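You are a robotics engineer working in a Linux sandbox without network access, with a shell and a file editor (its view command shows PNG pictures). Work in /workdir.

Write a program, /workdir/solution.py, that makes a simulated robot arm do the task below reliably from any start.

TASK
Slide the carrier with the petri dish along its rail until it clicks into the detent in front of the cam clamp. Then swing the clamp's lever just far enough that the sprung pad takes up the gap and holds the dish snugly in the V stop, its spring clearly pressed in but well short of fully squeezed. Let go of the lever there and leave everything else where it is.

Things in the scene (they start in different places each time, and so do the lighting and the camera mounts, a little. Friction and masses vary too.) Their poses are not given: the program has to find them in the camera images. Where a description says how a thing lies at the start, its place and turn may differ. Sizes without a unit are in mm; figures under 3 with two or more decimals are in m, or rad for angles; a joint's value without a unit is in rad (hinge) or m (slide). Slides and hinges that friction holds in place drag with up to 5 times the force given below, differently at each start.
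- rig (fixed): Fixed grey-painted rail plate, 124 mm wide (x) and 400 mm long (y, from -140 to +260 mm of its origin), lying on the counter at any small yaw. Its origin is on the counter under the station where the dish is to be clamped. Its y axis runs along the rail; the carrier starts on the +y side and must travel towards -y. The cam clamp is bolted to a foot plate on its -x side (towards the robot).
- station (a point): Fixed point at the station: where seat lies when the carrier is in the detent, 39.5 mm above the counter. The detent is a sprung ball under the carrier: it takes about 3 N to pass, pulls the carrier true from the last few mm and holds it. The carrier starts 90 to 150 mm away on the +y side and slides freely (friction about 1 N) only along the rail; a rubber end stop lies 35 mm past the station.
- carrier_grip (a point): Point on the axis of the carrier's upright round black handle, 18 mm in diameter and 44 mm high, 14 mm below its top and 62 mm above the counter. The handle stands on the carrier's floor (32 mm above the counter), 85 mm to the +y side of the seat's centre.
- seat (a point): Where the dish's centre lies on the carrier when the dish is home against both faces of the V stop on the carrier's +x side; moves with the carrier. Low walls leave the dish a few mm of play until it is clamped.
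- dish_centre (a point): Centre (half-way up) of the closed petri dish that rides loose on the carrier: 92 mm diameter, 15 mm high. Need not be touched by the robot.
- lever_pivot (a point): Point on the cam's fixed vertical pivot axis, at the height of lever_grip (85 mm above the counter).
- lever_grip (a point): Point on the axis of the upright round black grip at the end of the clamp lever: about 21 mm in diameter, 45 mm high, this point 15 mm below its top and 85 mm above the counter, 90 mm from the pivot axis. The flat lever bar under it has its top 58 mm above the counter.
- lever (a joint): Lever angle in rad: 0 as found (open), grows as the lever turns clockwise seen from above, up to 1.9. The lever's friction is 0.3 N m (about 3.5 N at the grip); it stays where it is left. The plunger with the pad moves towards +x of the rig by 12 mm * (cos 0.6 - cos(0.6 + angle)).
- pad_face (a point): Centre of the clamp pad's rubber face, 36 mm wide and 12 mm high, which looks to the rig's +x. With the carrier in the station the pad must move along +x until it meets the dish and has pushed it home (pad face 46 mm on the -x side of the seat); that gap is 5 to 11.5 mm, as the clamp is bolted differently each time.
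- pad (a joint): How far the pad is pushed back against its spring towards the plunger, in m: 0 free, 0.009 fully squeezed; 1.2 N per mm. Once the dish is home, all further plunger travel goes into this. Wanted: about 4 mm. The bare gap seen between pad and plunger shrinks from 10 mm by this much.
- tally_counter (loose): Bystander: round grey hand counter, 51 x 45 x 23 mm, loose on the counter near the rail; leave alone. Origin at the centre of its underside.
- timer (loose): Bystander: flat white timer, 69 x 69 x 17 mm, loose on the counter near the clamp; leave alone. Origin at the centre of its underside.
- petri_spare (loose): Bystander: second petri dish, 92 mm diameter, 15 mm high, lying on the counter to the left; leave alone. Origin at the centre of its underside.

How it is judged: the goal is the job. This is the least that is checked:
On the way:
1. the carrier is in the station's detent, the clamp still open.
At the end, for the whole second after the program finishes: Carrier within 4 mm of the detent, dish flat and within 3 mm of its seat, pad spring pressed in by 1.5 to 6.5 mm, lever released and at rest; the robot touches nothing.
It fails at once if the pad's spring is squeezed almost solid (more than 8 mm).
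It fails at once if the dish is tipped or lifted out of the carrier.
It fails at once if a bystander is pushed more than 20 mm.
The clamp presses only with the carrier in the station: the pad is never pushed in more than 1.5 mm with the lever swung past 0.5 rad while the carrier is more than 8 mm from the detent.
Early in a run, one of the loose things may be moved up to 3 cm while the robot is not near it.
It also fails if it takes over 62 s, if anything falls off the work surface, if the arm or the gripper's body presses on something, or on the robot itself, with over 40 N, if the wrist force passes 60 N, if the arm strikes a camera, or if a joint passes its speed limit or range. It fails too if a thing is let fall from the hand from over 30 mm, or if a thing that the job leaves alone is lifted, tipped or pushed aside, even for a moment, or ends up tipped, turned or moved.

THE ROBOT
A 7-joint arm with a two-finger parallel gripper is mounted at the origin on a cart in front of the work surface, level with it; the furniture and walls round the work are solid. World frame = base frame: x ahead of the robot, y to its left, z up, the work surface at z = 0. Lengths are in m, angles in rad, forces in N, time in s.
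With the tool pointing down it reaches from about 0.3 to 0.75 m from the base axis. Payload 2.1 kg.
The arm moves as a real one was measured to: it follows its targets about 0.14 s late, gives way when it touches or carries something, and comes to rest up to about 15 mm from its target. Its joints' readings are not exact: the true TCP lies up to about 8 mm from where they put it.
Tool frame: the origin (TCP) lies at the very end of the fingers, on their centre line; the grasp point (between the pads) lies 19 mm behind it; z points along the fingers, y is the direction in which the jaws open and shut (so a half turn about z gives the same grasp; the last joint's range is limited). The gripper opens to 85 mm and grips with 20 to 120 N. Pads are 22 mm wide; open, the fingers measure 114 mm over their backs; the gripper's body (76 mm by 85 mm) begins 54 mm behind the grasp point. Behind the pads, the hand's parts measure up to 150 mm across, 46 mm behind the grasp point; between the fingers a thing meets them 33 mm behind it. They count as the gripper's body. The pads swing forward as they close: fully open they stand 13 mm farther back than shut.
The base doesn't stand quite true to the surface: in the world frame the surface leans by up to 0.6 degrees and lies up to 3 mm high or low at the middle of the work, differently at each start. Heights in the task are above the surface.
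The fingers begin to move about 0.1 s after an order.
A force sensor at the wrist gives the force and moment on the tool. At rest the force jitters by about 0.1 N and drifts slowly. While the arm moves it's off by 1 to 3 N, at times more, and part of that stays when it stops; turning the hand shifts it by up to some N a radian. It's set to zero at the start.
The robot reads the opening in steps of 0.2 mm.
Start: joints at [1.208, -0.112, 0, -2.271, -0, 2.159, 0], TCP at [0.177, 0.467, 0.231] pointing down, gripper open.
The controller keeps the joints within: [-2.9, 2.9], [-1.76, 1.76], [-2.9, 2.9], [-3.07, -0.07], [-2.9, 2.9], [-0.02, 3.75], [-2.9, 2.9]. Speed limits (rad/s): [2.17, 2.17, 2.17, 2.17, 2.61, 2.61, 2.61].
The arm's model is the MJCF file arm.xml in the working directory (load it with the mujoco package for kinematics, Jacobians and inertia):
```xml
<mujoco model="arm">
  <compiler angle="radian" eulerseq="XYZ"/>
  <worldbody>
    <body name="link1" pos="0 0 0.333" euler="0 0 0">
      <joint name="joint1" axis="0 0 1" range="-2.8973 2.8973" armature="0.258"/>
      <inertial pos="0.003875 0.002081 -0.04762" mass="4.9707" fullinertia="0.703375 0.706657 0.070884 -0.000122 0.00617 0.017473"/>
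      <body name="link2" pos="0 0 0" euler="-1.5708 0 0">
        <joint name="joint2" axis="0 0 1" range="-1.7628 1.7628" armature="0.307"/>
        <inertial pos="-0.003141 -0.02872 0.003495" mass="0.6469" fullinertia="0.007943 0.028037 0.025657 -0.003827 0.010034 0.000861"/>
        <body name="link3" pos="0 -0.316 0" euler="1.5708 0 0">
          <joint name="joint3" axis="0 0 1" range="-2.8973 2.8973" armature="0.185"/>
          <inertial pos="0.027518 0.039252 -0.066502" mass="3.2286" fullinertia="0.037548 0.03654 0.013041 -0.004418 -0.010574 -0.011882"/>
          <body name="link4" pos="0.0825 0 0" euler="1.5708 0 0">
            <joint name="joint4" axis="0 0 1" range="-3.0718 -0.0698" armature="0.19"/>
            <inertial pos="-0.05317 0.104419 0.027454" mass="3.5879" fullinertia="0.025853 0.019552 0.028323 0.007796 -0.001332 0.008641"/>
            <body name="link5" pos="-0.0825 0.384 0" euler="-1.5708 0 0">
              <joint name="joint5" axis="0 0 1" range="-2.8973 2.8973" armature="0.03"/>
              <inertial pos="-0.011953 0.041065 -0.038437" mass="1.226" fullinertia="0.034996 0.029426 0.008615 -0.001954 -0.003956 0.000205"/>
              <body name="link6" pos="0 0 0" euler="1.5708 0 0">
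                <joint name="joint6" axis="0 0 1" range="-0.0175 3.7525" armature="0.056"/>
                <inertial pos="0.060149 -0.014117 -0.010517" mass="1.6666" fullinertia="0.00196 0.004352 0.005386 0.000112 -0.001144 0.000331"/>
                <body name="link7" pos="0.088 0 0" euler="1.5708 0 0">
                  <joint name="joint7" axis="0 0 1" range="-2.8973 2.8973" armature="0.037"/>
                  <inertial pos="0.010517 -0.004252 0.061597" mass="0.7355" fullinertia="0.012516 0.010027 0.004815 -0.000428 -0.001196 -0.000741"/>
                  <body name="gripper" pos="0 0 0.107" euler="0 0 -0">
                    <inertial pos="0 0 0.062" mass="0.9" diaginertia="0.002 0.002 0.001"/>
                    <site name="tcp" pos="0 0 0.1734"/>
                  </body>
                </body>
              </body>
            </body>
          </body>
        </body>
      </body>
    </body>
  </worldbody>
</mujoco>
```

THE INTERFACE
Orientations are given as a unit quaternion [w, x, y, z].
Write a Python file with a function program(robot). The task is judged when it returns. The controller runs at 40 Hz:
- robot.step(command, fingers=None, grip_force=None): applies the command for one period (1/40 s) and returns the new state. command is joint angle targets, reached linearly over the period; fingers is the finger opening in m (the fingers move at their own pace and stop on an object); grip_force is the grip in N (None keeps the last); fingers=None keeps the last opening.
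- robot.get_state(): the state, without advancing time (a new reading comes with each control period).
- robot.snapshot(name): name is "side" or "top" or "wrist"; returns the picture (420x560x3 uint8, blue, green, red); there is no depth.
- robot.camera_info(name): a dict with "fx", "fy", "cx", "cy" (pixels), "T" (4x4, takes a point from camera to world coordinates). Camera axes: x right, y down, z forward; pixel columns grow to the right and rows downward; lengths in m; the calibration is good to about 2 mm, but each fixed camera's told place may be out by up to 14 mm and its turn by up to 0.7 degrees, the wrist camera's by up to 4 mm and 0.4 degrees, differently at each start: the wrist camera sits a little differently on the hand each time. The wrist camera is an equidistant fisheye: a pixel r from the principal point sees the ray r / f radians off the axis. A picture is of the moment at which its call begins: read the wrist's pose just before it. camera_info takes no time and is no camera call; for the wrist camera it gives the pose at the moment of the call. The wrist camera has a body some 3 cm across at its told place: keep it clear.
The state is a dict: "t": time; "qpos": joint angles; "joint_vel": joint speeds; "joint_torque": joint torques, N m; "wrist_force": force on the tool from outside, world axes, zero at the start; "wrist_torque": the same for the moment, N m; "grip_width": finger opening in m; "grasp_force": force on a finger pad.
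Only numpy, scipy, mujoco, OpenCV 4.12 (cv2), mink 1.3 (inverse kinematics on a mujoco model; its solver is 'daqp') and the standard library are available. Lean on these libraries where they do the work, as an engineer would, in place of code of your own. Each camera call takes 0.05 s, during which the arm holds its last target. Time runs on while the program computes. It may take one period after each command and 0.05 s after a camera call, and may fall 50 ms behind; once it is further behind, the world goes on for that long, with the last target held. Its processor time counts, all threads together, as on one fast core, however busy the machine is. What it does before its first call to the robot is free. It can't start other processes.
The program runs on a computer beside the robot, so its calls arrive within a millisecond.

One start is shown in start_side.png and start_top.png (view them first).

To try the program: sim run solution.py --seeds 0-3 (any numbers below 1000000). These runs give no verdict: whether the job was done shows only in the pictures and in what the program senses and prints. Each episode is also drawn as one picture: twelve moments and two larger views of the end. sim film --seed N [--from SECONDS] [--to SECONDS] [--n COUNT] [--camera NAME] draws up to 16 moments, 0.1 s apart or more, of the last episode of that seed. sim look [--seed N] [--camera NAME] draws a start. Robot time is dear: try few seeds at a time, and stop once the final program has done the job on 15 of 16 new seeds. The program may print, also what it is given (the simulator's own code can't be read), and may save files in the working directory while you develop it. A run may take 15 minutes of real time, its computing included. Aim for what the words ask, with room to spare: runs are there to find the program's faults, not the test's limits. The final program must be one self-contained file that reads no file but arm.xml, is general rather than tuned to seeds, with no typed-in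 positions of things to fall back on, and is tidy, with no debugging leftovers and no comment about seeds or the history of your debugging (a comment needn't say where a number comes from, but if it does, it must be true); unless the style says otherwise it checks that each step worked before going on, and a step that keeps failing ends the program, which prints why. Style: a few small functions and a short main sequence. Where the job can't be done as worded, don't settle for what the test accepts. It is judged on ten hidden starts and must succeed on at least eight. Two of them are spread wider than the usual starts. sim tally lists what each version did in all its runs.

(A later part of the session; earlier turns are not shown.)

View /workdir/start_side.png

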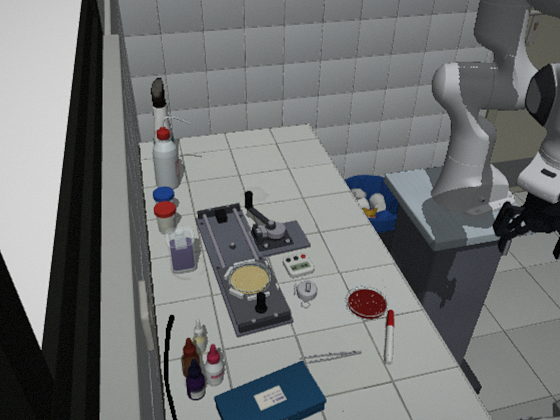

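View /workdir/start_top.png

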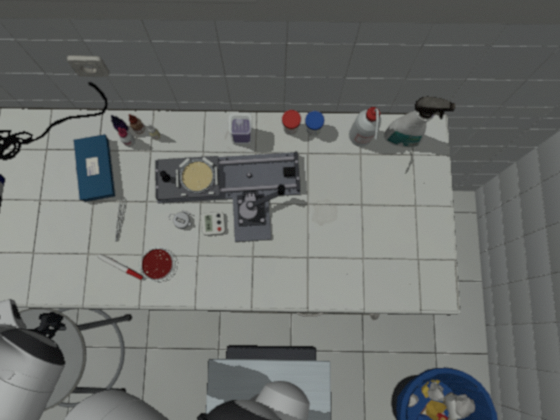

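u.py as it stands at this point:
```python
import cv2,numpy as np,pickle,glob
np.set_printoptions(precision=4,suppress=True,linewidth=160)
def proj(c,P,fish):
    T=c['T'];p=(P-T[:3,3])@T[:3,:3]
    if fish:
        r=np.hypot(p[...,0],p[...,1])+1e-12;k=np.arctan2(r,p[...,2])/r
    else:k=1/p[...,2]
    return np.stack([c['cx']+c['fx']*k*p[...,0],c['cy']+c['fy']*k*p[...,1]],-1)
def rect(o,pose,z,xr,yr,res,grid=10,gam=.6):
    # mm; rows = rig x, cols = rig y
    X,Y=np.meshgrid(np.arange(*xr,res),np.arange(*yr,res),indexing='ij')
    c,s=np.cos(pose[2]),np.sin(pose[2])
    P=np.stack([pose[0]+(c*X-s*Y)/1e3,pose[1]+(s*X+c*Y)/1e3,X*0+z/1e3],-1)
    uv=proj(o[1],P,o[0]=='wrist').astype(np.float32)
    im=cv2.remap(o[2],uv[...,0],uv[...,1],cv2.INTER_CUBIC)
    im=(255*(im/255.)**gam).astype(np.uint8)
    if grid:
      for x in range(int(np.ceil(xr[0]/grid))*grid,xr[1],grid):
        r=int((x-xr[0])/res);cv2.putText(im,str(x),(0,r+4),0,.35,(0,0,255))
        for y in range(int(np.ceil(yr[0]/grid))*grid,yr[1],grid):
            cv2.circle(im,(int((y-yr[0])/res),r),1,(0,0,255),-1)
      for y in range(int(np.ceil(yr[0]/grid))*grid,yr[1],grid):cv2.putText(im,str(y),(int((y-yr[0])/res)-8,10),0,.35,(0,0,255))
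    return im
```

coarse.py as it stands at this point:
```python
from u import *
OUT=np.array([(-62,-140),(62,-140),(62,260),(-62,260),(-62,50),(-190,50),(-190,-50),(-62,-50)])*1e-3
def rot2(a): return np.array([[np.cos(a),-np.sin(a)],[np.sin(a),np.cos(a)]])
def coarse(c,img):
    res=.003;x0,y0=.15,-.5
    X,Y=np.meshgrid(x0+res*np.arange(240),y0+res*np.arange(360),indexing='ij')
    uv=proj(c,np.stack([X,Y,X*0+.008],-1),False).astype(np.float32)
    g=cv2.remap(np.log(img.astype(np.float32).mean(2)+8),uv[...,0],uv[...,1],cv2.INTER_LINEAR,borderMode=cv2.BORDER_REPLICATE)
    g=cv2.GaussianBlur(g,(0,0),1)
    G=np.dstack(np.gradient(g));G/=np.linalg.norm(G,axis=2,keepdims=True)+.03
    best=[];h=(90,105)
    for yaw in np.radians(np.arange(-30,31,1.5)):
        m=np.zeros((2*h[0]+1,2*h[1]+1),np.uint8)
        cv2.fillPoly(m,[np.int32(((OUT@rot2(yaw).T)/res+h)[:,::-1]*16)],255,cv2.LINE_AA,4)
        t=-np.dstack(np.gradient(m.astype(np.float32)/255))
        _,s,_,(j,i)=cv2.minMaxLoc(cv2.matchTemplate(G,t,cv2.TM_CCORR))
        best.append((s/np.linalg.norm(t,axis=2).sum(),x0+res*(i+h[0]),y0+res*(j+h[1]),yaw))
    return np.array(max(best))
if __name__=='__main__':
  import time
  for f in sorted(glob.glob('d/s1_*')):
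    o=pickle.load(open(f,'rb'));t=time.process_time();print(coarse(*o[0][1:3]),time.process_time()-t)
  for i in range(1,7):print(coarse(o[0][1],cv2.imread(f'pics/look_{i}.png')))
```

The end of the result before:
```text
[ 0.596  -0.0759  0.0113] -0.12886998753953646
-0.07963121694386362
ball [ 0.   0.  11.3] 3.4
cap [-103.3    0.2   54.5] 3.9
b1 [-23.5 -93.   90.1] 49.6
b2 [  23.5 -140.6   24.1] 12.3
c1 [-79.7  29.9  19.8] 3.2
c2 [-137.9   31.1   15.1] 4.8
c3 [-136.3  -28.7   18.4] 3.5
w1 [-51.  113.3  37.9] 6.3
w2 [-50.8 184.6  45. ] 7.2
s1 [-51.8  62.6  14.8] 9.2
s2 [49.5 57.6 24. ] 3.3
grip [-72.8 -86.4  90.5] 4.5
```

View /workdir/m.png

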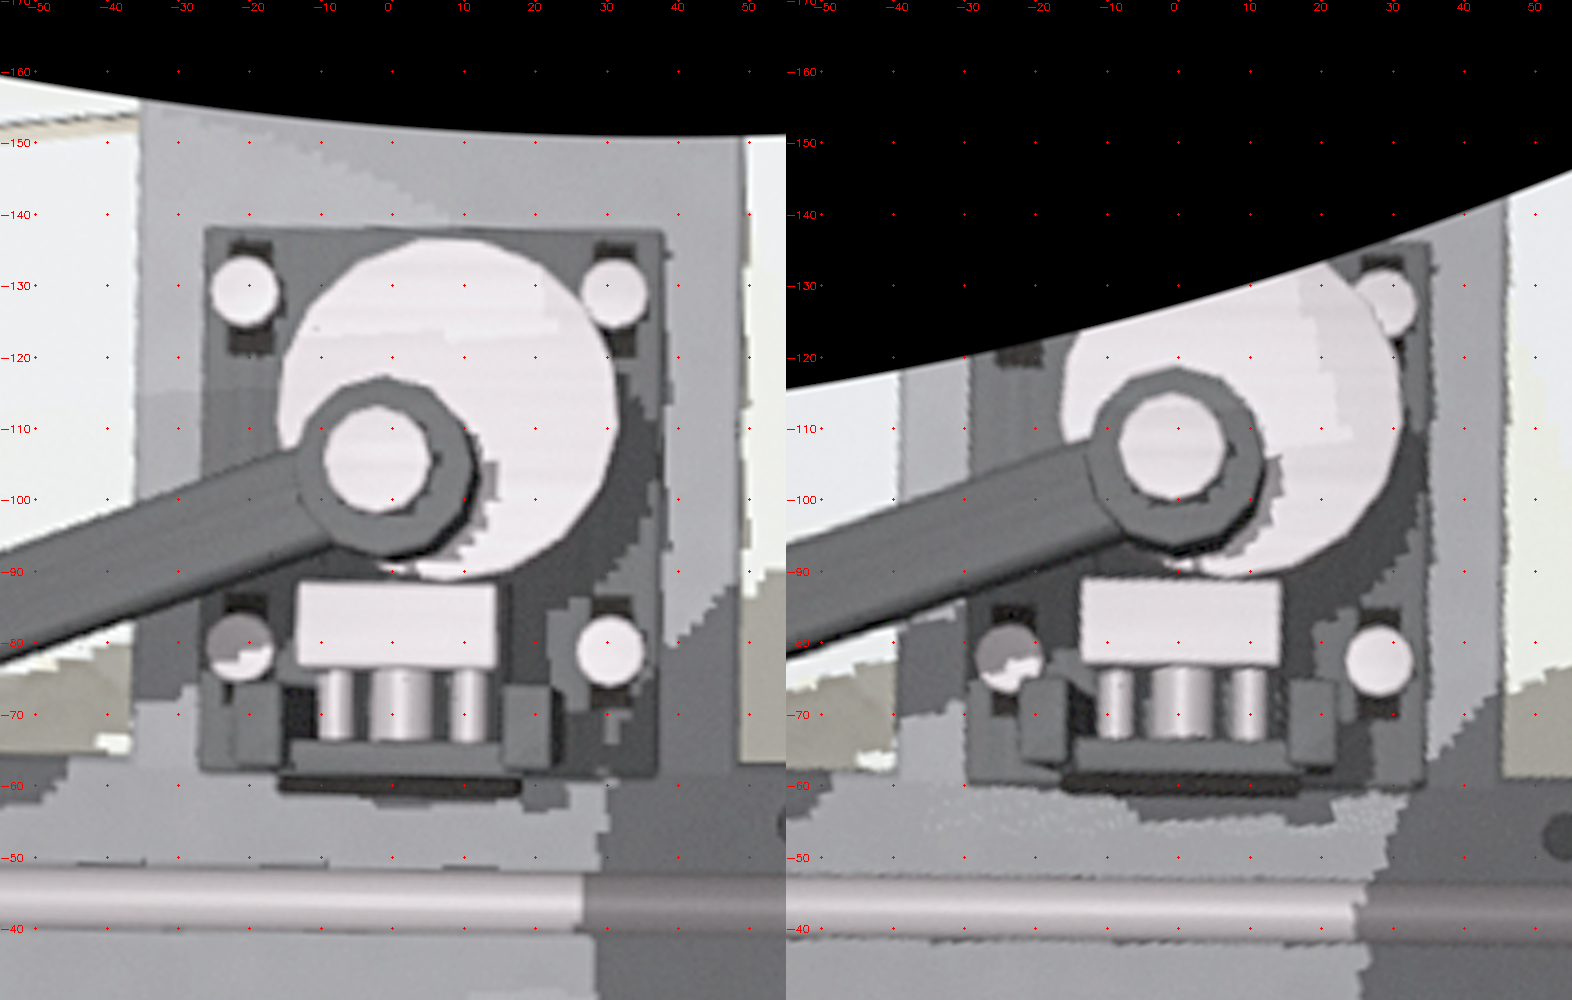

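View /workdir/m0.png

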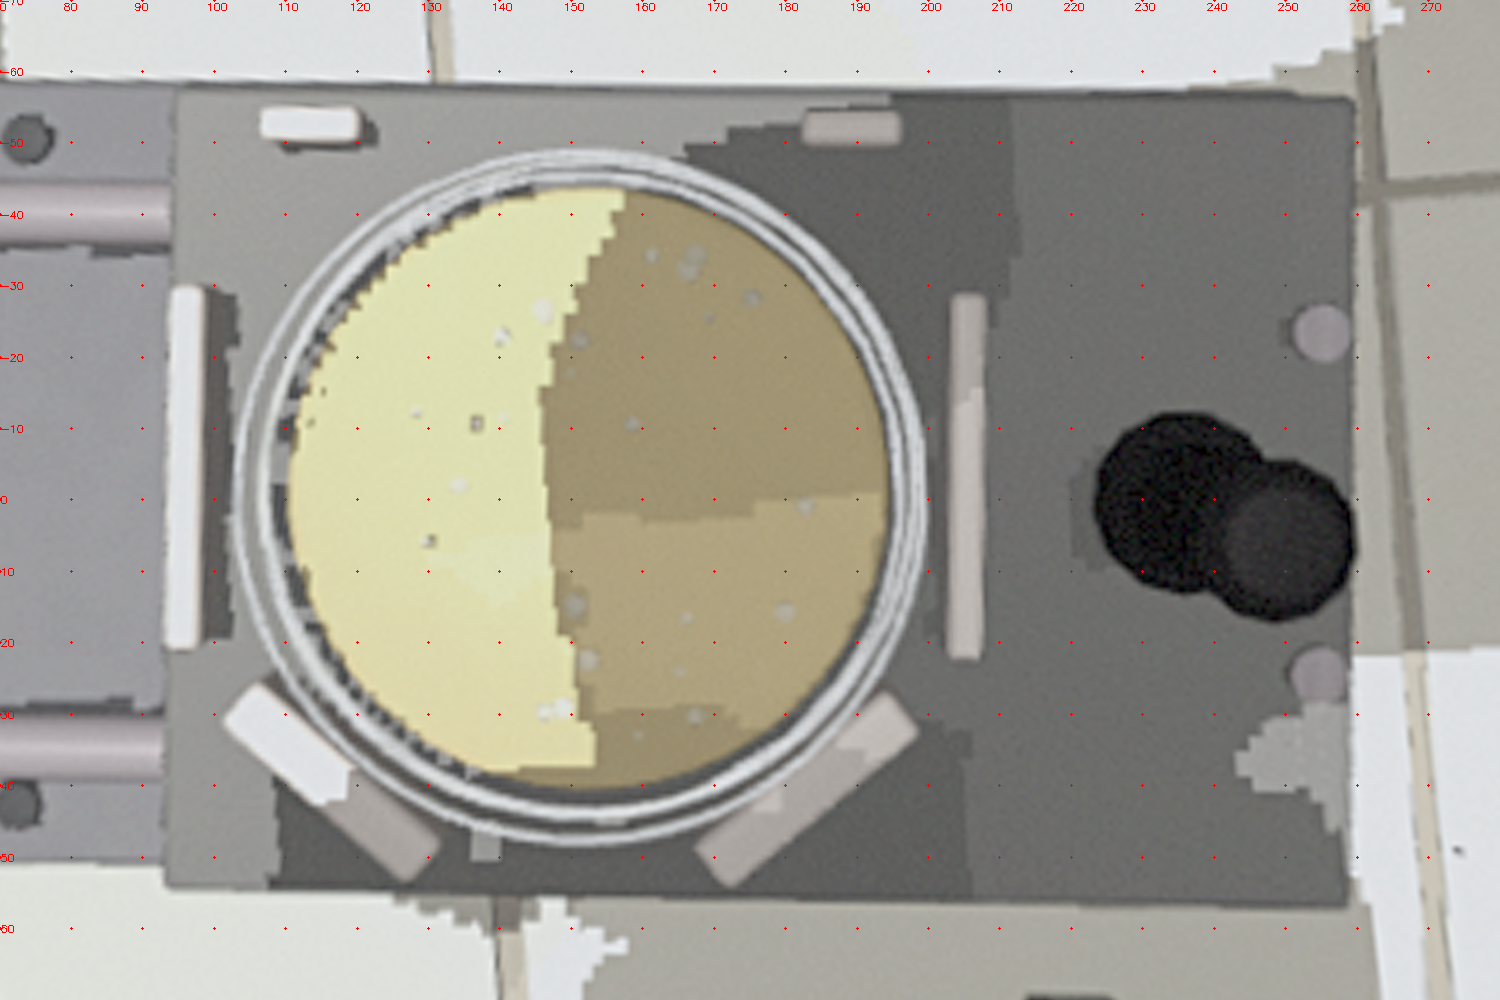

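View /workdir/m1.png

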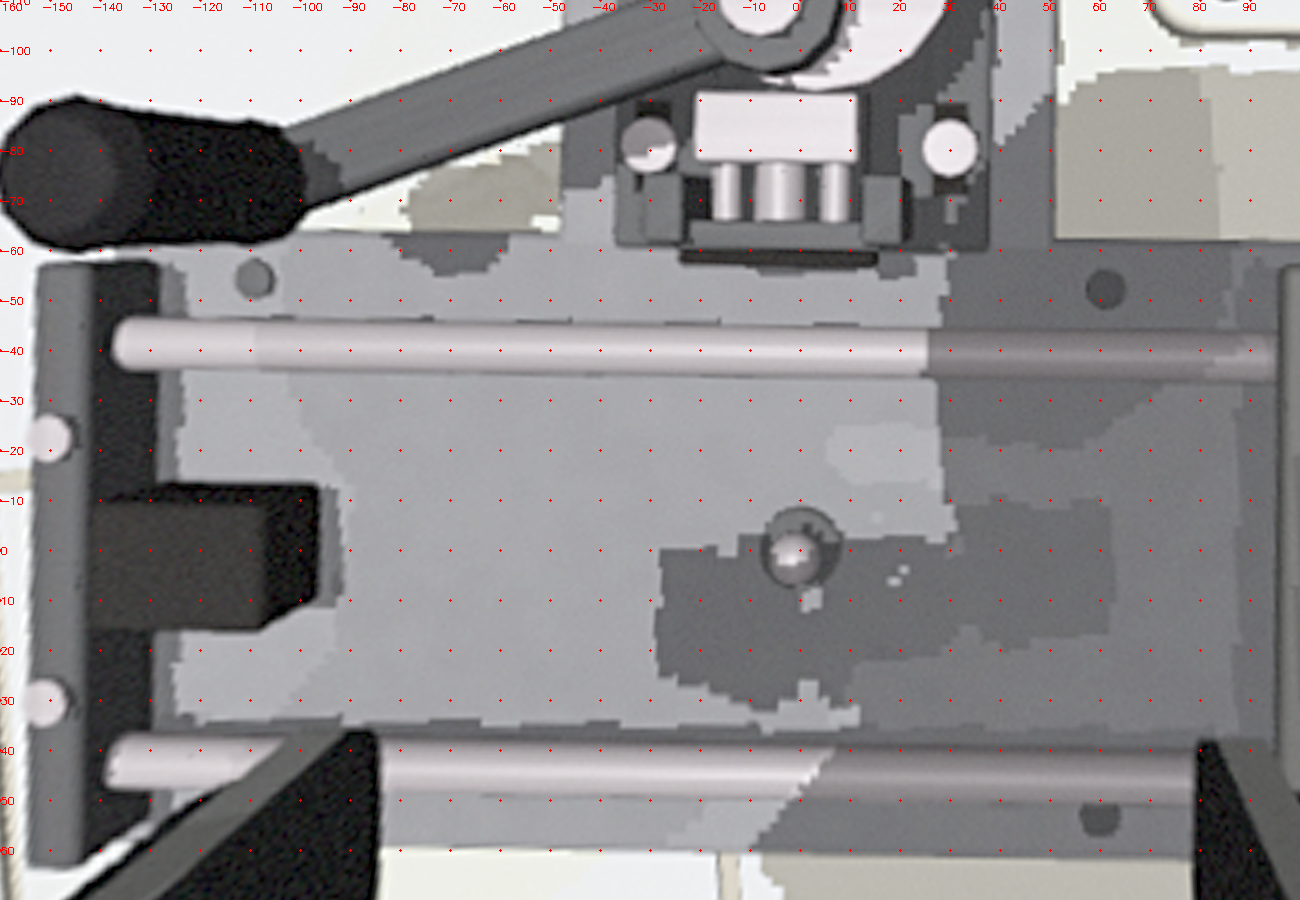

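```bash
cd /workdir; cat > bundle.py <<'E'
from u import *
from coarse import coarse,rot2
from scipy.optimize import least_squares
from scipy.spatial.transform import Rotation as Rot
import scipy.sparse as sp, sys
G0=dict(pz=8,fx=-192,fy=50,rx=40,rz=18,rr=5,sx=53,sy0=-108,sy1=60,sy2=228,sz=9,sr=3.7,ex=25,ey0=-134,ey1=254,ez=33,er=4,
 stx=11.5,sty=-95,stz=30,eby=-139,ebz=31,ebx=57,
 wy=54.5,wx0=-29,wx1=22,ww=2.2,wz=40,ux=-52,uy=38,ul=7,va=40,vr=49.5,vl=16,vw=3.5,vo=0,vz=42,cx=56,cy0=-58,cy1=108,hr=9.5,hb=12.5,hbz=35,
 capr=7,capz=62,bx0=-33,bx1=24,by=29.5,bz=17,br=5,camr=24,camz=46,p0=14.1,p1=26.1,py=14,plz=45,padb=36.1,padf=43.1,pady=17,padz=45,
 basex0=-42,basey=37,basez=14,barw0=8,barw1=7,gr=10.5,gz=100,l0=0.35*50)
def circ(x,y,z,r,pol,n=14,a0=0,a1=2*np.pi):
    a=a0+(a1-a0)*(np.arange(n)+.5)/n;c,s=np.cos(a),np.sin(a)
    return np.c_[x+r*c,y+r*s,z+0*a,pol*c,pol*s,0*a]
def seg(a,b,z,n):
    # darker side on the right when walking a->b
    a,b=np.array(a,float),np.array(b,float);u=(np.arange(n)[:,None]+.5)/n;t=(b-a)/np.linalg.norm(b-a)
    return np.c_[a+u*(b-a),np.full(n,z),np.tile([t[1],-t[0],0],(n,1))]
def box(x,y,z,hx,hy,pol,nx,ny,ang=0):
    c=np.array([(-hx,-hy),(hx,-hy),(hx,hy),(-hx,hy)])@rot2(ang).T+(x,y)
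    e=np.vstack([seg(c[i],c[(i+1)%4],z,(nx,ny)[i%2]) for i in range(4)]);e[:,3:]*=pol;return e
class D(dict):__getattr__=dict.__getitem__
def model(g):
    g=D(g);E={}
    E['plate']=(0,np.vstack([seg((62,255),(62,-125),g.pz,50),seg((-62,-125),(-62,-55),g.pz,10),seg((-62,55),(-62,255),g.pz,25)]))
    E['foot']=(0,np.vstack([seg((-66,-g.fy),(g.fx,-g.fy),g.pz,20),seg((g.fx,-g.fy),(g.fx,g.fy),g.pz,16),seg((g.fx,g.fy),(-66,g.fy),g.pz,20)]))
    E['rods']=(0,np.vstack([r for x in(-g.rx,g.rx) for r in(seg((x+g.rr,-120),(x+g.rr,240),g.rz,40),seg((x-g.rr,240),(x-g.rr,-120),g.rz,40))]))
    E['screws']=(0,np.vstack([circ(x,y,g.sz,g.sr,-1,8) for x in(-g.sx,g.sx) for y in(g.sy0,g.sy1,g.sy2)]))
    E['endbolts']=(0,np.vstack([circ(x,y,g.ez,g.er,1,10) for x in(-g.ex,g.ex) for y in(g.ey0,g.ey1)]))
    E['end']=(0,np.vstack([seg((g.ebx-3,g.eby),(-g.ebx+3,g.eby),g.ebz,16),seg((-g.ebx+3,120-g.eby),(g.ebx-3,120-g.eby),g.ebz,16)]))
    E['walls']=(1,np.vstack([box((g.wx0+g.wx1)/2,s*g.wy,g.wz,(g.wx1-g.wx0)/2,g.ww,1,12,1) for s in(-1,1)]))
    E['stubs']=(1,np.vstack([box(g.ux,s*g.uy,g.wz,g.ww,g.ul,1,1,4) for s in(-1,1)]))
    a=np.radians(g.va)
    E['V']=(1,np.vstack([box(*(rot2(s*a)@(g.vr,s*g.vo)),g.vz,g.vw,g.vl,1,2,8,s*a) for s in(-1,1)]))
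    E['floor']=(1,seg((g.cx,g.cy1),(g.cx,g.cy0),32,20))
    E['handle']=(1,np.vstack([circ(0,85,76,g.hr,-1,16),circ(0,85,g.hbz,g.hb,-1,16)]))
    E['cap']=(2,circ(0,0,g.capz,g.capr,1,20))
    E['bolts']=(2,np.vstack([circ(x,y,g.bz,g.br,1,12) for x in(g.bx0,g.bx1) for y in(-g.by,g.by)]))
    E['base']=(2,np.vstack([seg((g.basex0,-g.basey),(g.basex0,g.basey),g.basez,12),seg((g.basex0,g.basey),(20,g.basey),g.basez,10),seg((20,-g.basey),(g.basex0,-g.basey),g.basez,10)]))
    E['cam']=(3,circ(-12*np.cos(.6),12*np.sin(.6),g.camz,g.camr,1,40))
    L=np.vstack([seg((75,-g.barw1),(25,-g.barw0),58,12),seg((25,g.barw0),(75,g.barw1),58,12),circ(90,0,g.gz,g.gr,-1,24)])
    R=rot2(-np.pi/2+g.l0/50);L[:,:2]=L[:,:2]@R.T;L[:,3:5]=L[:,3:5]@R.T
    E['lever']=(3,L)
    E['plunger']=(4,box((g.p0+g.p1)/2,0,g.plz,(g.p1-g.p0)/2,g.py,1,5,12))
    E['pad']=(5,np.vstack([seg((g.padf,g.pady-1),(g.padf,-g.pady+1),g.padz,12)]+[seg((g.padb,y-1.5),(g.padb,y+1.5),g.padz,3) for y in(-9,0,9)]))
    return np.vstack([e for _,e in E.values()]),np.concatenate([[p]*len(e) for p,e in E.values()]),np.concatenate([[k]*len(e) for k,(p,e) in E.items()])
def place(E,part,st):
    s,cx,cy,cw,a,comp=st;E=E.copy();a=a/50
    E[part==1,1]+=s
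    k=part==3;R=rot2(-a);E[k,:2]=E[k,:2]@R.T;E[k,3:5]=E[k,3:5]@R.T
    E[part>=4,0]+=12*(np.cos(.6)-np.cos(.6+a));E[part==5,0]-=comp
    k=part>=2;E[k,:2]=E[k,:2]@rot2(cw/50).T+(cx,cy)
    return E
def world(P,pose):
    return P@Rot.from_rotvec(pose[3:]/200).as_matrix().T/1e3+pose[:3]/1e3
def match(o,gray,E,part,st,pose,rng):
    P=world(E[:,:3],pose);uv=proj(o[1],P,1)
    t=proj(o[1],world(E[:,:3]+np.cross([0,0,1],E[:,3:]),pose),1)-uv
    n=np.c_[t[:,1],-t[:,0]];n/=np.linalg.norm(n,axis=1)[:,None]
    n*=np.sign(((proj(o[1],world(E[:,:3]+E[:,3:],pose),1)-uv)*n).sum(1))[:,None]
    k=np.arange(-rng-1,rng+1.01,.5);S=(uv[:,None]+k[None,:,None]*n[:,None]).astype(np.float32)
    I=cv2.remap(gray,S[...,0],S[...,1],cv2.INTER_LINEAR,borderMode=cv2.BORDER_REPLICATE)
    g=I[:,:-2]-I[:,2:];rel=g/(I[:,:-2]+I[:,2:]+16);kk=k[1:-1]
    pk=np.zeros_like(g,bool);pk[:,1:-1]=(g[:,1:-1]>=g[:,:-2])&(g[:,1:-1]>g[:,2:])
    sc=pk*np.minimum(rel,.15)*np.exp(-.5*(kk/rng)**2);j=np.clip(sc.argmax(1),1,len(kk)-2);i=np.arange(len(j))
    a,b,c=g[i,j-1],g[i,j],g[i,j+1];off=kk[j]+.25*(a-c)/np.minimum(a-2*b+c,-1e-6)
    ok=(sc[i,j]>.025)&(uv[:,0]>4)&(uv[:,0]<555)&(uv[:,1]>4)&(uv[:,1]<np.where((uv[:,0]>160)&(uv[:,0]<325),335,258))
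    C=Rot.from_rotvec(pose[3:]/200).inv().apply(o[1]['T'][:3,3]*1e3-pose[:3])
    H=E[:,:3]+(C-E[:,:3])*((32-E[:,2])/(C[2]-E[:,2]))[:,None]
    ok&=~((E[:,2]<31)&(abs(H[:,0])<58)&(H[:,1]>st[0]-60)&(H[:,1]<st[0]+110))
    return ok,uv+off[:,None]*n,n
def draw(o,E,pose,m,sc=3):
    im=cv2.resize((255*(o[2]/255.)**.7).astype(np.uint8),None,fx=sc,fy=sc,interpolation=cv2.INTER_CUBIC)
    uv=proj(o[1],world(E[:,:3],pose),1);r=abs(((uv-m[1])*m[2]).sum(1))
    for p,ok,e in zip(uv,m[0],r):cv2.circle(im,tuple(np.int32((p+.5)*sc)),2,(0,255,0) if ok and e<.7 else (0,0,255) if ok else (255,100,0),-1)
    return im
def gridscore(o,gray,Es,poses):
    out=[];gx,gy=cv2.Sobel(gray,cv2.CV_32F,1,0)/8,cv2.Sobel(gray,cv2.CV_32F,0,1)/8
    nm=np.hypot(gx,gy)+.03*(gray+8);F=cv2.GaussianBlur(np.dstack([gx/nm,gy/nm]),(0,0),1.2)
    for E,pose in zip(Es,poses):
        uv=proj(o[1],world(E[:,:3],pose),1);n=proj(o[1],world(E[:,:3]+E[:,3:],pose),1)-uv;n/=np.linalg.norm(n,axis=1)[:,None]
        f=cv2.remap(F,uv[None].astype(np.float32),None,cv2.INTER_LINEAR)[0];out.append(-(f*n).sum(1).mean())
    return np.argmax(out)
if __name__=='__main__':
    G=dict(G0);keys=list(G);E,part,name=model(G);V=[];ST=[]
    for si,f in enumerate(sorted(glob.glob('d/s2_*'))):
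        O=pickle.load(open(f,'rb'));_,x,y,w=coarse(*O[0][1:3]);st=np.array([120,-100,0,0,0,0.]);pose=np.array([x*1e3,y*1e3,0,0,0,w*200])
        for vi,o in enumerate(O[2:]):
            gray=cv2.GaussianBlur(o[2].astype(np.float32).mean(2),(0,0),.6)
            if vi==0:
                c=[pose+(a,b,0,0,0,d) for a in range(-24,25,2) for b in range(-24,25,2) for d in np.arange(-9,10,3)]
                pose=c[gridscore(o,gray,[E[part==0]]*len(c),c)]
                c=[st+(a,0,0,0,0,0) for a in range(-40,41)];st=c[gridscore(o,gray,[place(E,part,s)[part==1] for s in c],[pose]*len(c))]
                c=[st+(0,a,b,0,0,0) for a in range(-8,9) for b in range(-4,5)];st=c[gridscore(o,gray,[place(E,part,s)[part>1] for s in c],[pose]*len(c))]
                print(pose,st);ST.append(st)
            c=[pose+(a,b,0,0,0,0) for a in range(-8,9,1) for b in range(-8,9,1)]
            p=c[gridscore(o,gray,[place(E,part,st)]*len(c),c)]
            V.append(dict(o=o,gray=gray,si=si,pose=p.copy()))
    ng,ns,nv=len(keys),len(ST),len(V)
    x=np.r_[[G[k] for k in keys],np.ravel(ST),np.ravel([v['pose'] for v in V])];x0=x.copy()
    def unp(x):return dict(zip(keys,x[:ng])),x[ng:ng+6*ns].reshape(-1,6),x[ng+6*ns:].reshape(-1,6)
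    for it,rng in enumerate([5,5,4,4,3,3,2,2,2]):
        G,ST,PO=unp(x);E=model(G)[0]
        M=[match(v['o'],v['gray'],place(E,part,ST[v['si']]),part,ST[v['si']],p,rng) for v,p in zip(V,PO)]
        def res(x):
            G,ST,PO=unp(x);E=model(G)[0];Es=[place(E,part,s) for s in ST]
            return np.concatenate([((proj(v['o'][1],world(Es[v['si']][m[0],:3],p),1)-m[1][m[0]])*m[2][m[0]]).sum(1) for v,p,m in zip(V,PO,M)])
        own=np.concatenate([[i]*m[0].sum() for i,m in enumerate(M)])
        W=np.r_[np.full(ng,.2),np.tile([0,0,0,.1,30,30],ns),np.tile([0,0,.3,.3,.3,0],nv)]
        for _ in range(2):
            r=res(x);J=np.zeros((len(r),len(x)))
            for i in range(ng+6*ns):
                d=x.copy();d[i]+=.01;J[:,i]=(res(d)-r)/.01
            for i in range(6):
                d=x.copy();d[ng+6*ns+i::6]+=.01;J[np.arange(len(r)),ng+6*ns+6*own+i]=(res(d)-r)/.01
            w=1/(1+(r/(rng*.25))**2)
            x=x-np.linalg.solve((J.T*w)@J+np.diag(W**2+1e-6),J.T@(w*r)+W**2*(x-x0))
        print(it,len(r),np.median(abs(r)))
    G,ST,PO=unp(x);print({k:round(float(v),1) for k,v in G.items()});print(ST);print(PO.round(1))
    nm=np.concatenate([name[m[0]] for m in M])
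    for k in dict.fromkeys(name):print(k,(nm==k).sum(),np.median(abs(r[nm==k])).round(2),(abs(r[nm==k])<.7).mean().round(2))
    for j,i in enumerate((4,10,23)):cv2.imwrite(f'm{j}.png',draw(V[i]['o'],place(model(G)[0],part,ST[V[i]['si']]),PO[i],M[i]))
    pickle.dump((G,ST,PO),open('d/G.pkl','wb'))
E
time python bundle.py
```

View /workdir/m0.png

```text
[596.    -74.      0.      0.      0.    -17.944] [ 150. -102.   -1.    0.    0.    0.]
[ 621.    -118.       0.       0.       0.     -11.944] [104. -99.   2.   0.   0.   0.]
[617.     -10.       0.       0.       0.     -38.1239] [123. -92.  -4.   0.   0.   0.]
0 12768 0.7168456305183574
1 13414 0.43952635192519973
2 13193 0.32246570874641517
3 13202 0.2844270880097151
4 12802 0.2567596333966391
5 12797 0.2536797679167625
6 12333 0.22664020358424058
7 12315 0.22070196378081686
8 12323 0.21429033784021673
{'pz': 11.5, 'fx': -184.8, 'fy': 50.1, 'rx': 39.9, 'rz': 24.7, 'rr': 3.9, 'sx': 51.8, 'sy0': -109.6, 'sy1': 59.7, 'sy2': 218.7, 'sz': 14.6, 'sr': 4.1, 'ex': 23.9, 'ey0': -133.2, 'ey1': 252.9, 'ez': 38.0, 'er': 3.9, 'stx': 11.5, 'sty': -95.0, 'stz': 30.0, 'eby': -138.5, 'ebz': 35.0, 'ebx': 57.2, 'wy': 53.3, 'wx0': -28.4, 'wx1': 20.7, 'ww': 2.2, 'wz': 45.1, 'ux': -51.2, 'uy': 37.2, 'ul': 6.5, 'va': 40.1, 'vr': 49.8, 'vl': 16.6, 'vw': 3.7, 'vo': -0.1, 'vz': 47.3, 'cx': 58.7, 'cy0': -58.0, 'cy1': 108.0, 'hr': 9.6, 'hb': 13.0, 'hbz': 37.0, 'capr': 6.6, 'capz': 67.1, 'bx0': -34.0, 'bx1': 21.8, 'by': 28.9, 'bz': 23.7, 'br': 5.1, 'camr': 23.4, 'camz': 51.3, 'p0': 14.3, 'p1': 25.5, 'py': 13.7, 'plz': 50.5, 'padb': 35.8, 'padf': 44.2, 'pady': 17.3, 'padz': 47.8, 'basex0': -46.3, 'basey': 37.2, 'basez': 17.6, 'barw0': 7.5, 'barw1': 7.4, 'gr': 10.9, 'gz': 98.3, 'l0': 17.5}
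[[ 149.2618 -100.6575   -0.0871   -0.0281    0.0003    0.0038]
 [  96.8636  -94.9745   -0.0593   -0.0176   -0.0018    0.0039]
 [ 121.8049  -92.0603   -2.9759    1.3943    0.0006   -0.0078]]
[[ 595.1  -73.9   -2.1    2.6   -2.   -17.9]
 [ 594.3  -73.5   -3.     2.7   -1.8  -18.1]
 [ 595.   -74.3   -2.3    2.6   -1.6  -18. ]
 [ 595.5  -75.3   -1.9    2.3   -2.4  -18.1]
 [ 595.   -75.2   -2.     2.4   -2.6  -18.1]
 [ 595.2  -75.9   -2.     1.8   -2.7  -17.9]
 [ 593.9  -77.2   -2.3    2.6   -2.5  -18.1]
 [ 597.9  -75.5   -1.8    1.9   -2.2  -18.1]
 [ 594.7  -75.7   -2.1    2.4   -2.5  -18.1]
 [ 618.8 -112.3    5.8    0.2   -1.4   -9.9]
 [ 618.2 -112.1    5.3   -1.    -0.6  -10.6]
 [ 618.4 -112.6    5.6    0.2   -0.9  -10. ]
 [ 618.5 -113.4    5.8    0.1   -1.7  -10. ]
 [ 618.3 -113.1    5.9    0.    -2.    -9.9]
 [ 618.2 -113.4    5.3    0.3   -1.6   -9.4]
 [ 616.3 -112.3    5.8    1.1   -2.4   -9.9]
 [ 618.9 -115.8    5.9   -0.1   -1.2  -10. ]
 [ 617.8 -112.8    5.9    0.4   -2.1  -10. ]
 [ 621.6  -10.9    0.9   -0.4   -2.1  -38.3]
 [ 626.4  -11.3   -0.7    0.1   -3.4  -33.6]
 [ 621.6  -11.4    1.2   -0.8   -2.3  -38.6]
 [ 621.1  -12.     0.5    0.1   -1.9  -38.9]
 [ 620.8  -11.5    0.1   -0.    -1.6  -38.5]
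 [ 620.8  -11.9    0.5   -0.    -1.8  -38.7]
 [ 620.1  -10.5   -1.5    1.8   -0.8  -38.3]
 [ 618.7  -11.3   -5.8    0.4    4.1  -36.5]
 [ 620.7  -11.7   -0.1    0.1   -1.1  -39. ]]
plate 1059 0.24 0.82
foot 611 0.19 0.86
rods 1531 0.26 0.88
screws 421 0.21 0.84
endbolts 383 0.16 0.87
end 432 0.29 0.79
walls 1015 0.2 0.9
stubs 401 0.3 0.75
V 586 0.18 0.77
floor 242 0.15 0.9
handle 320 0.35 0.78
cap 499 0.11 0.98
bolts 1032 0.12 0.93
base 621 0.17 0.9
cam 806 0.22 0.92
lever 939 0.34 0.77
plunger 896 0.17 0.97
pad 529 0.32 0.84

real	0m9.205s
user	0m15.495s
sys	0m0.180s
```

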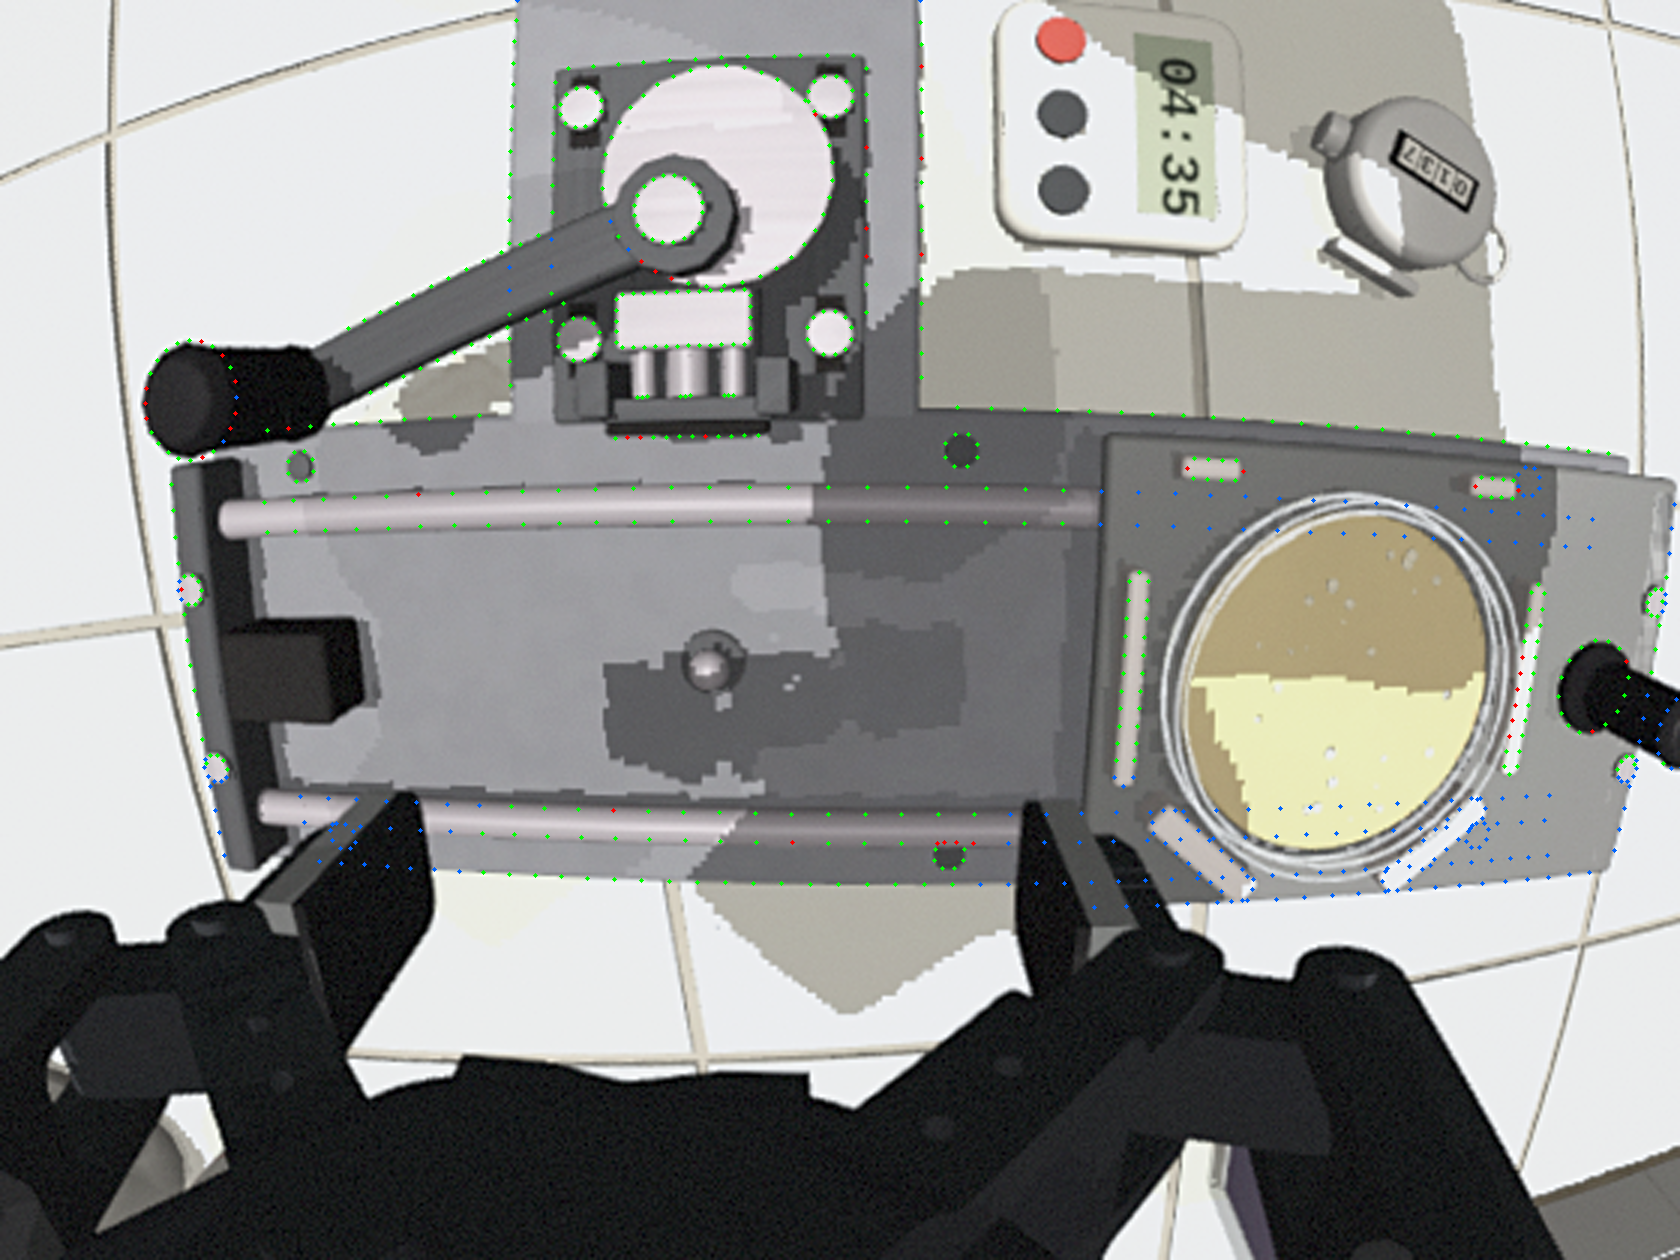

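View /workdir/m2.png

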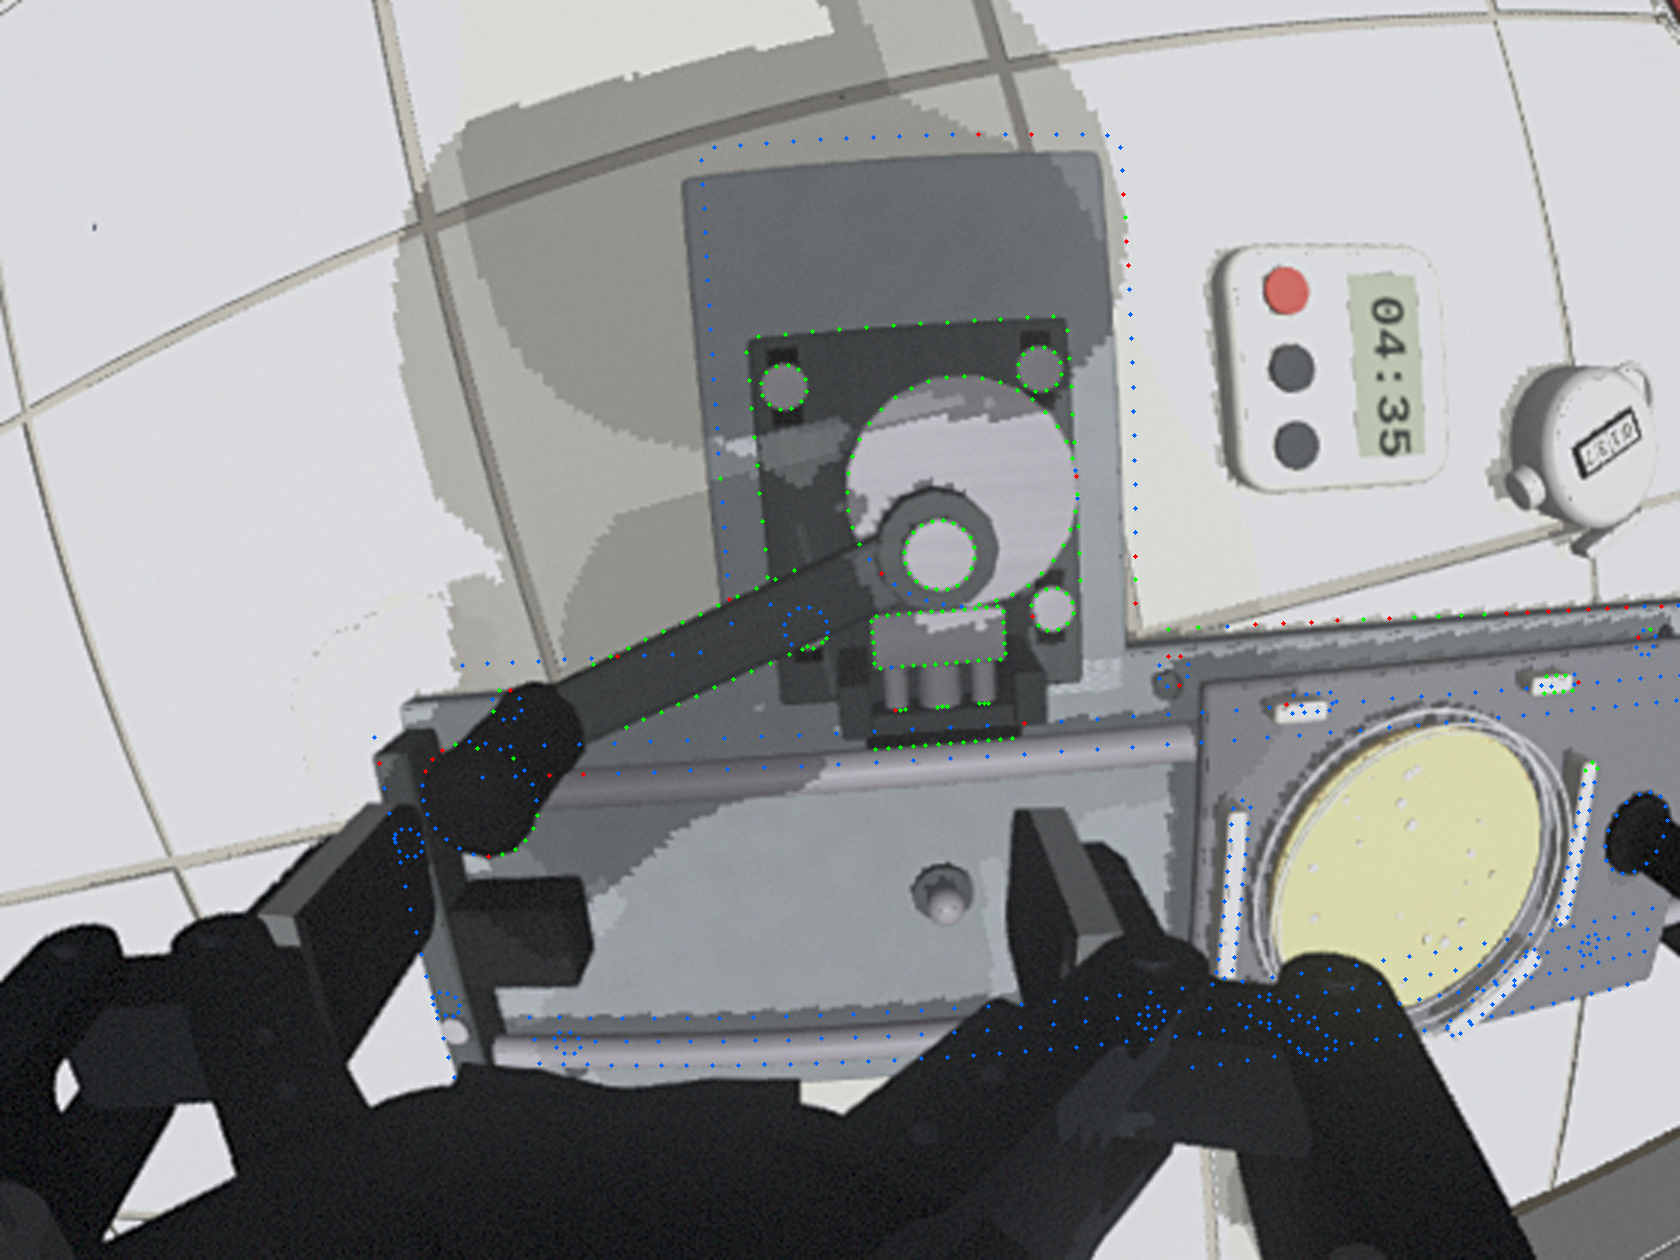

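```bash
cd /workdir; python - <<'E'
s=open('bundle.py').read()
s=s.replace("G=dict(G0);keys","G=pickle.load(open('d/G.pkl','rb'))[0];keys").replace("np.arange(-9,10,3)","np.arange(-20,21,2.5)").replace("range(-24,25,2)","range(-34,35,2)").replace("for b in range(-4,5)]","for b in [0]]").replace("[120,-100,0","[120,-98,0").replace("np.full(ng,.2)","np.full(ng,.05)")
open('bundle.py','w').write(s)
E
python bundle.py
```

```text
[596.    -72.      0.      0.      0.    -18.444] [ 147. -101.    0.    0.    0.    0.]
[ 619.    -116.       0.       0.       0.      -8.444] [101. -96.   0.   0.   0.   0.]
[627.     -12.       0.       0.       0.     -32.1239] [122. -98.   0.   0.   0.   0.]
0 13966 0.34359800344835884
1 14124 0.23683071679468343
2 13992 0.20268471711317199
3 13968 0.19914336930126525
4 13854 0.19364201599127048
5 13859 0.19165679729171078
6 13653 0.18025681225317125
7 13651 0.1795059307329122
8 13657 0.17698895794126465
{'pz': 12.1, 'fx': -184.6, 'fy': 50.1, 'rx': 39.9, 'rz': 24.9, 'rr': 3.9, 'sx': 51.8, 'sy0': -109.5, 'sy1': 59.7, 'sy2': 212.0, 'sz': 15.2, 'sr': 4.1, 'ex': 23.9, 'ey0': -133.3, 'ey1': 253.1, 'ez': 38.4, 'er': 3.9, 'stx': 11.5, 'sty': -95.0, 'stz': 30.0, 'eby': -138.5, 'ebz': 35.3, 'ebx': 59.2, 'wy': 53.3, 'wx0': -28.5, 'wx1': 20.6, 'ww': 2.2, 'wz': 45.5, 'ux': -51.2, 'uy': 37.3, 'ul': 6.4, 'va': 40.1, 'vr': 49.8, 'vl': 16.6, 'vw': 3.7, 'vo': -0.0, 'vz': 47.7, 'cx': 58.9, 'cy0': -49.6, 'cy1': 111.3, 'hr': 9.7, 'hb': 13.0, 'hbz': 37.5, 'capr': 6.6, 'capz': 67.5, 'bx0': -34.0, 'bx1': 21.8, 'by': 28.9, 'bz': 24.1, 'br': 5.1, 'camr': 23.4, 'camz': 51.6, 'p0': 14.3, 'p1': 25.5, 'py': 13.7, 'plz': 50.9, 'padb': 35.7, 'padf': 44.2, 'pady': 18.5, 'padz': 47.9, 'basex0': -46.2, 'basey': 37.1, 'basez': 18.1, 'barw0': 7.6, 'barw1': 7.4, 'gr': 10.8, 'gz': 98.6, 'l0': 17.4}
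[[ 149.2853 -100.7037   -0.092    -0.044     0.0033    0.0033]
 [  96.8823  -95.0265   -0.055    -0.0228   -0.0009    0.0005]
 [ 122.0345  -97.2691   -0.0837   -0.013    -0.004    -0.0038]]
[[ 595.1  -73.9   -2.5    2.6   -1.8  -17.9]
 [ 594.3  -73.5   -3.4    2.7   -1.7  -18.1]
 [ 595.   -74.3   -2.8    2.6   -1.4  -18. ]
 [ 595.5  -75.3   -2.3    2.3   -2.2  -18.1]
 [ 595.   -75.2   -2.4    2.4   -2.3  -18.1]
 [ 595.2  -75.9   -2.4    1.8   -2.3  -17.8]
 [ 593.9  -77.2   -2.7    2.6   -2.2  -18.1]
 [ 597.9  -75.5   -2.2    1.9   -1.9  -18.1]
 [ 594.7  -75.7   -2.5    2.4   -2.1  -18.1]
 [ 618.8 -112.3    5.4    0.2   -1.2   -9.9]
 [ 618.3 -111.8    4.9   -0.    -0.9  -10.1]
 [ 618.5 -112.6    5.2    0.1   -0.8  -10.1]
 [ 618.5 -113.4    5.5    0.2   -1.5  -10. ]
 [ 618.3 -113.1    5.5   -0.    -1.7   -9.9]
 [ 618.1 -113.4    5.1    0.2   -1.3   -9.3]
 [ 616.3 -112.3    5.4    1.1   -2.    -9.9]
 [ 618.9 -115.8    5.5   -0.1   -1.   -10. ]
 [ 617.8 -112.8    5.5    0.4   -1.8  -10. ]
 [ 626.5  -11.9    0.3    0.1   -1.3  -33. ]
 [ 626.2  -11.6   -0.5   -0.1   -0.6  -33.3]
 [ 626.2  -12.4   -0.     0.    -0.8  -33.2]
 [ 626.1  -13.1    0.3   -0.1   -1.7  -33.1]
 [ 625.9  -12.6    0.3   -0.1   -1.8  -32.9]
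 [ 625.8  -12.8    0.2   -0.1   -1.7  -32.5]
 [ 625.4  -12.1    0.1    0.8   -1.9  -33.1]
 [ 626.   -14.1    0.3   -0.4   -0.9  -33.2]
 [ 625.9  -12.7    0.2    0.1   -1.7  -33.1]]
plate 1236 0.2 0.9
foot 844 0.15 0.95
rods 1997 0.26 0.89
screws 538 0.17 0.94
endbolts 456 0.12 0.99
end 453 0.13 0.94
walls 1030 0.14 0.97
stubs 463 0.21 0.86
V 623 0.12 0.92
floor 261 0.14 0.98
handle 327 0.35 0.79
cap 510 0.1 1.0
bolts 1050 0.1 0.96
base 640 0.15 0.9
cam 829 0.21 0.93
lever 939 0.33 0.81
plunger 915 0.15 0.99
pad 546 0.3 0.87
```

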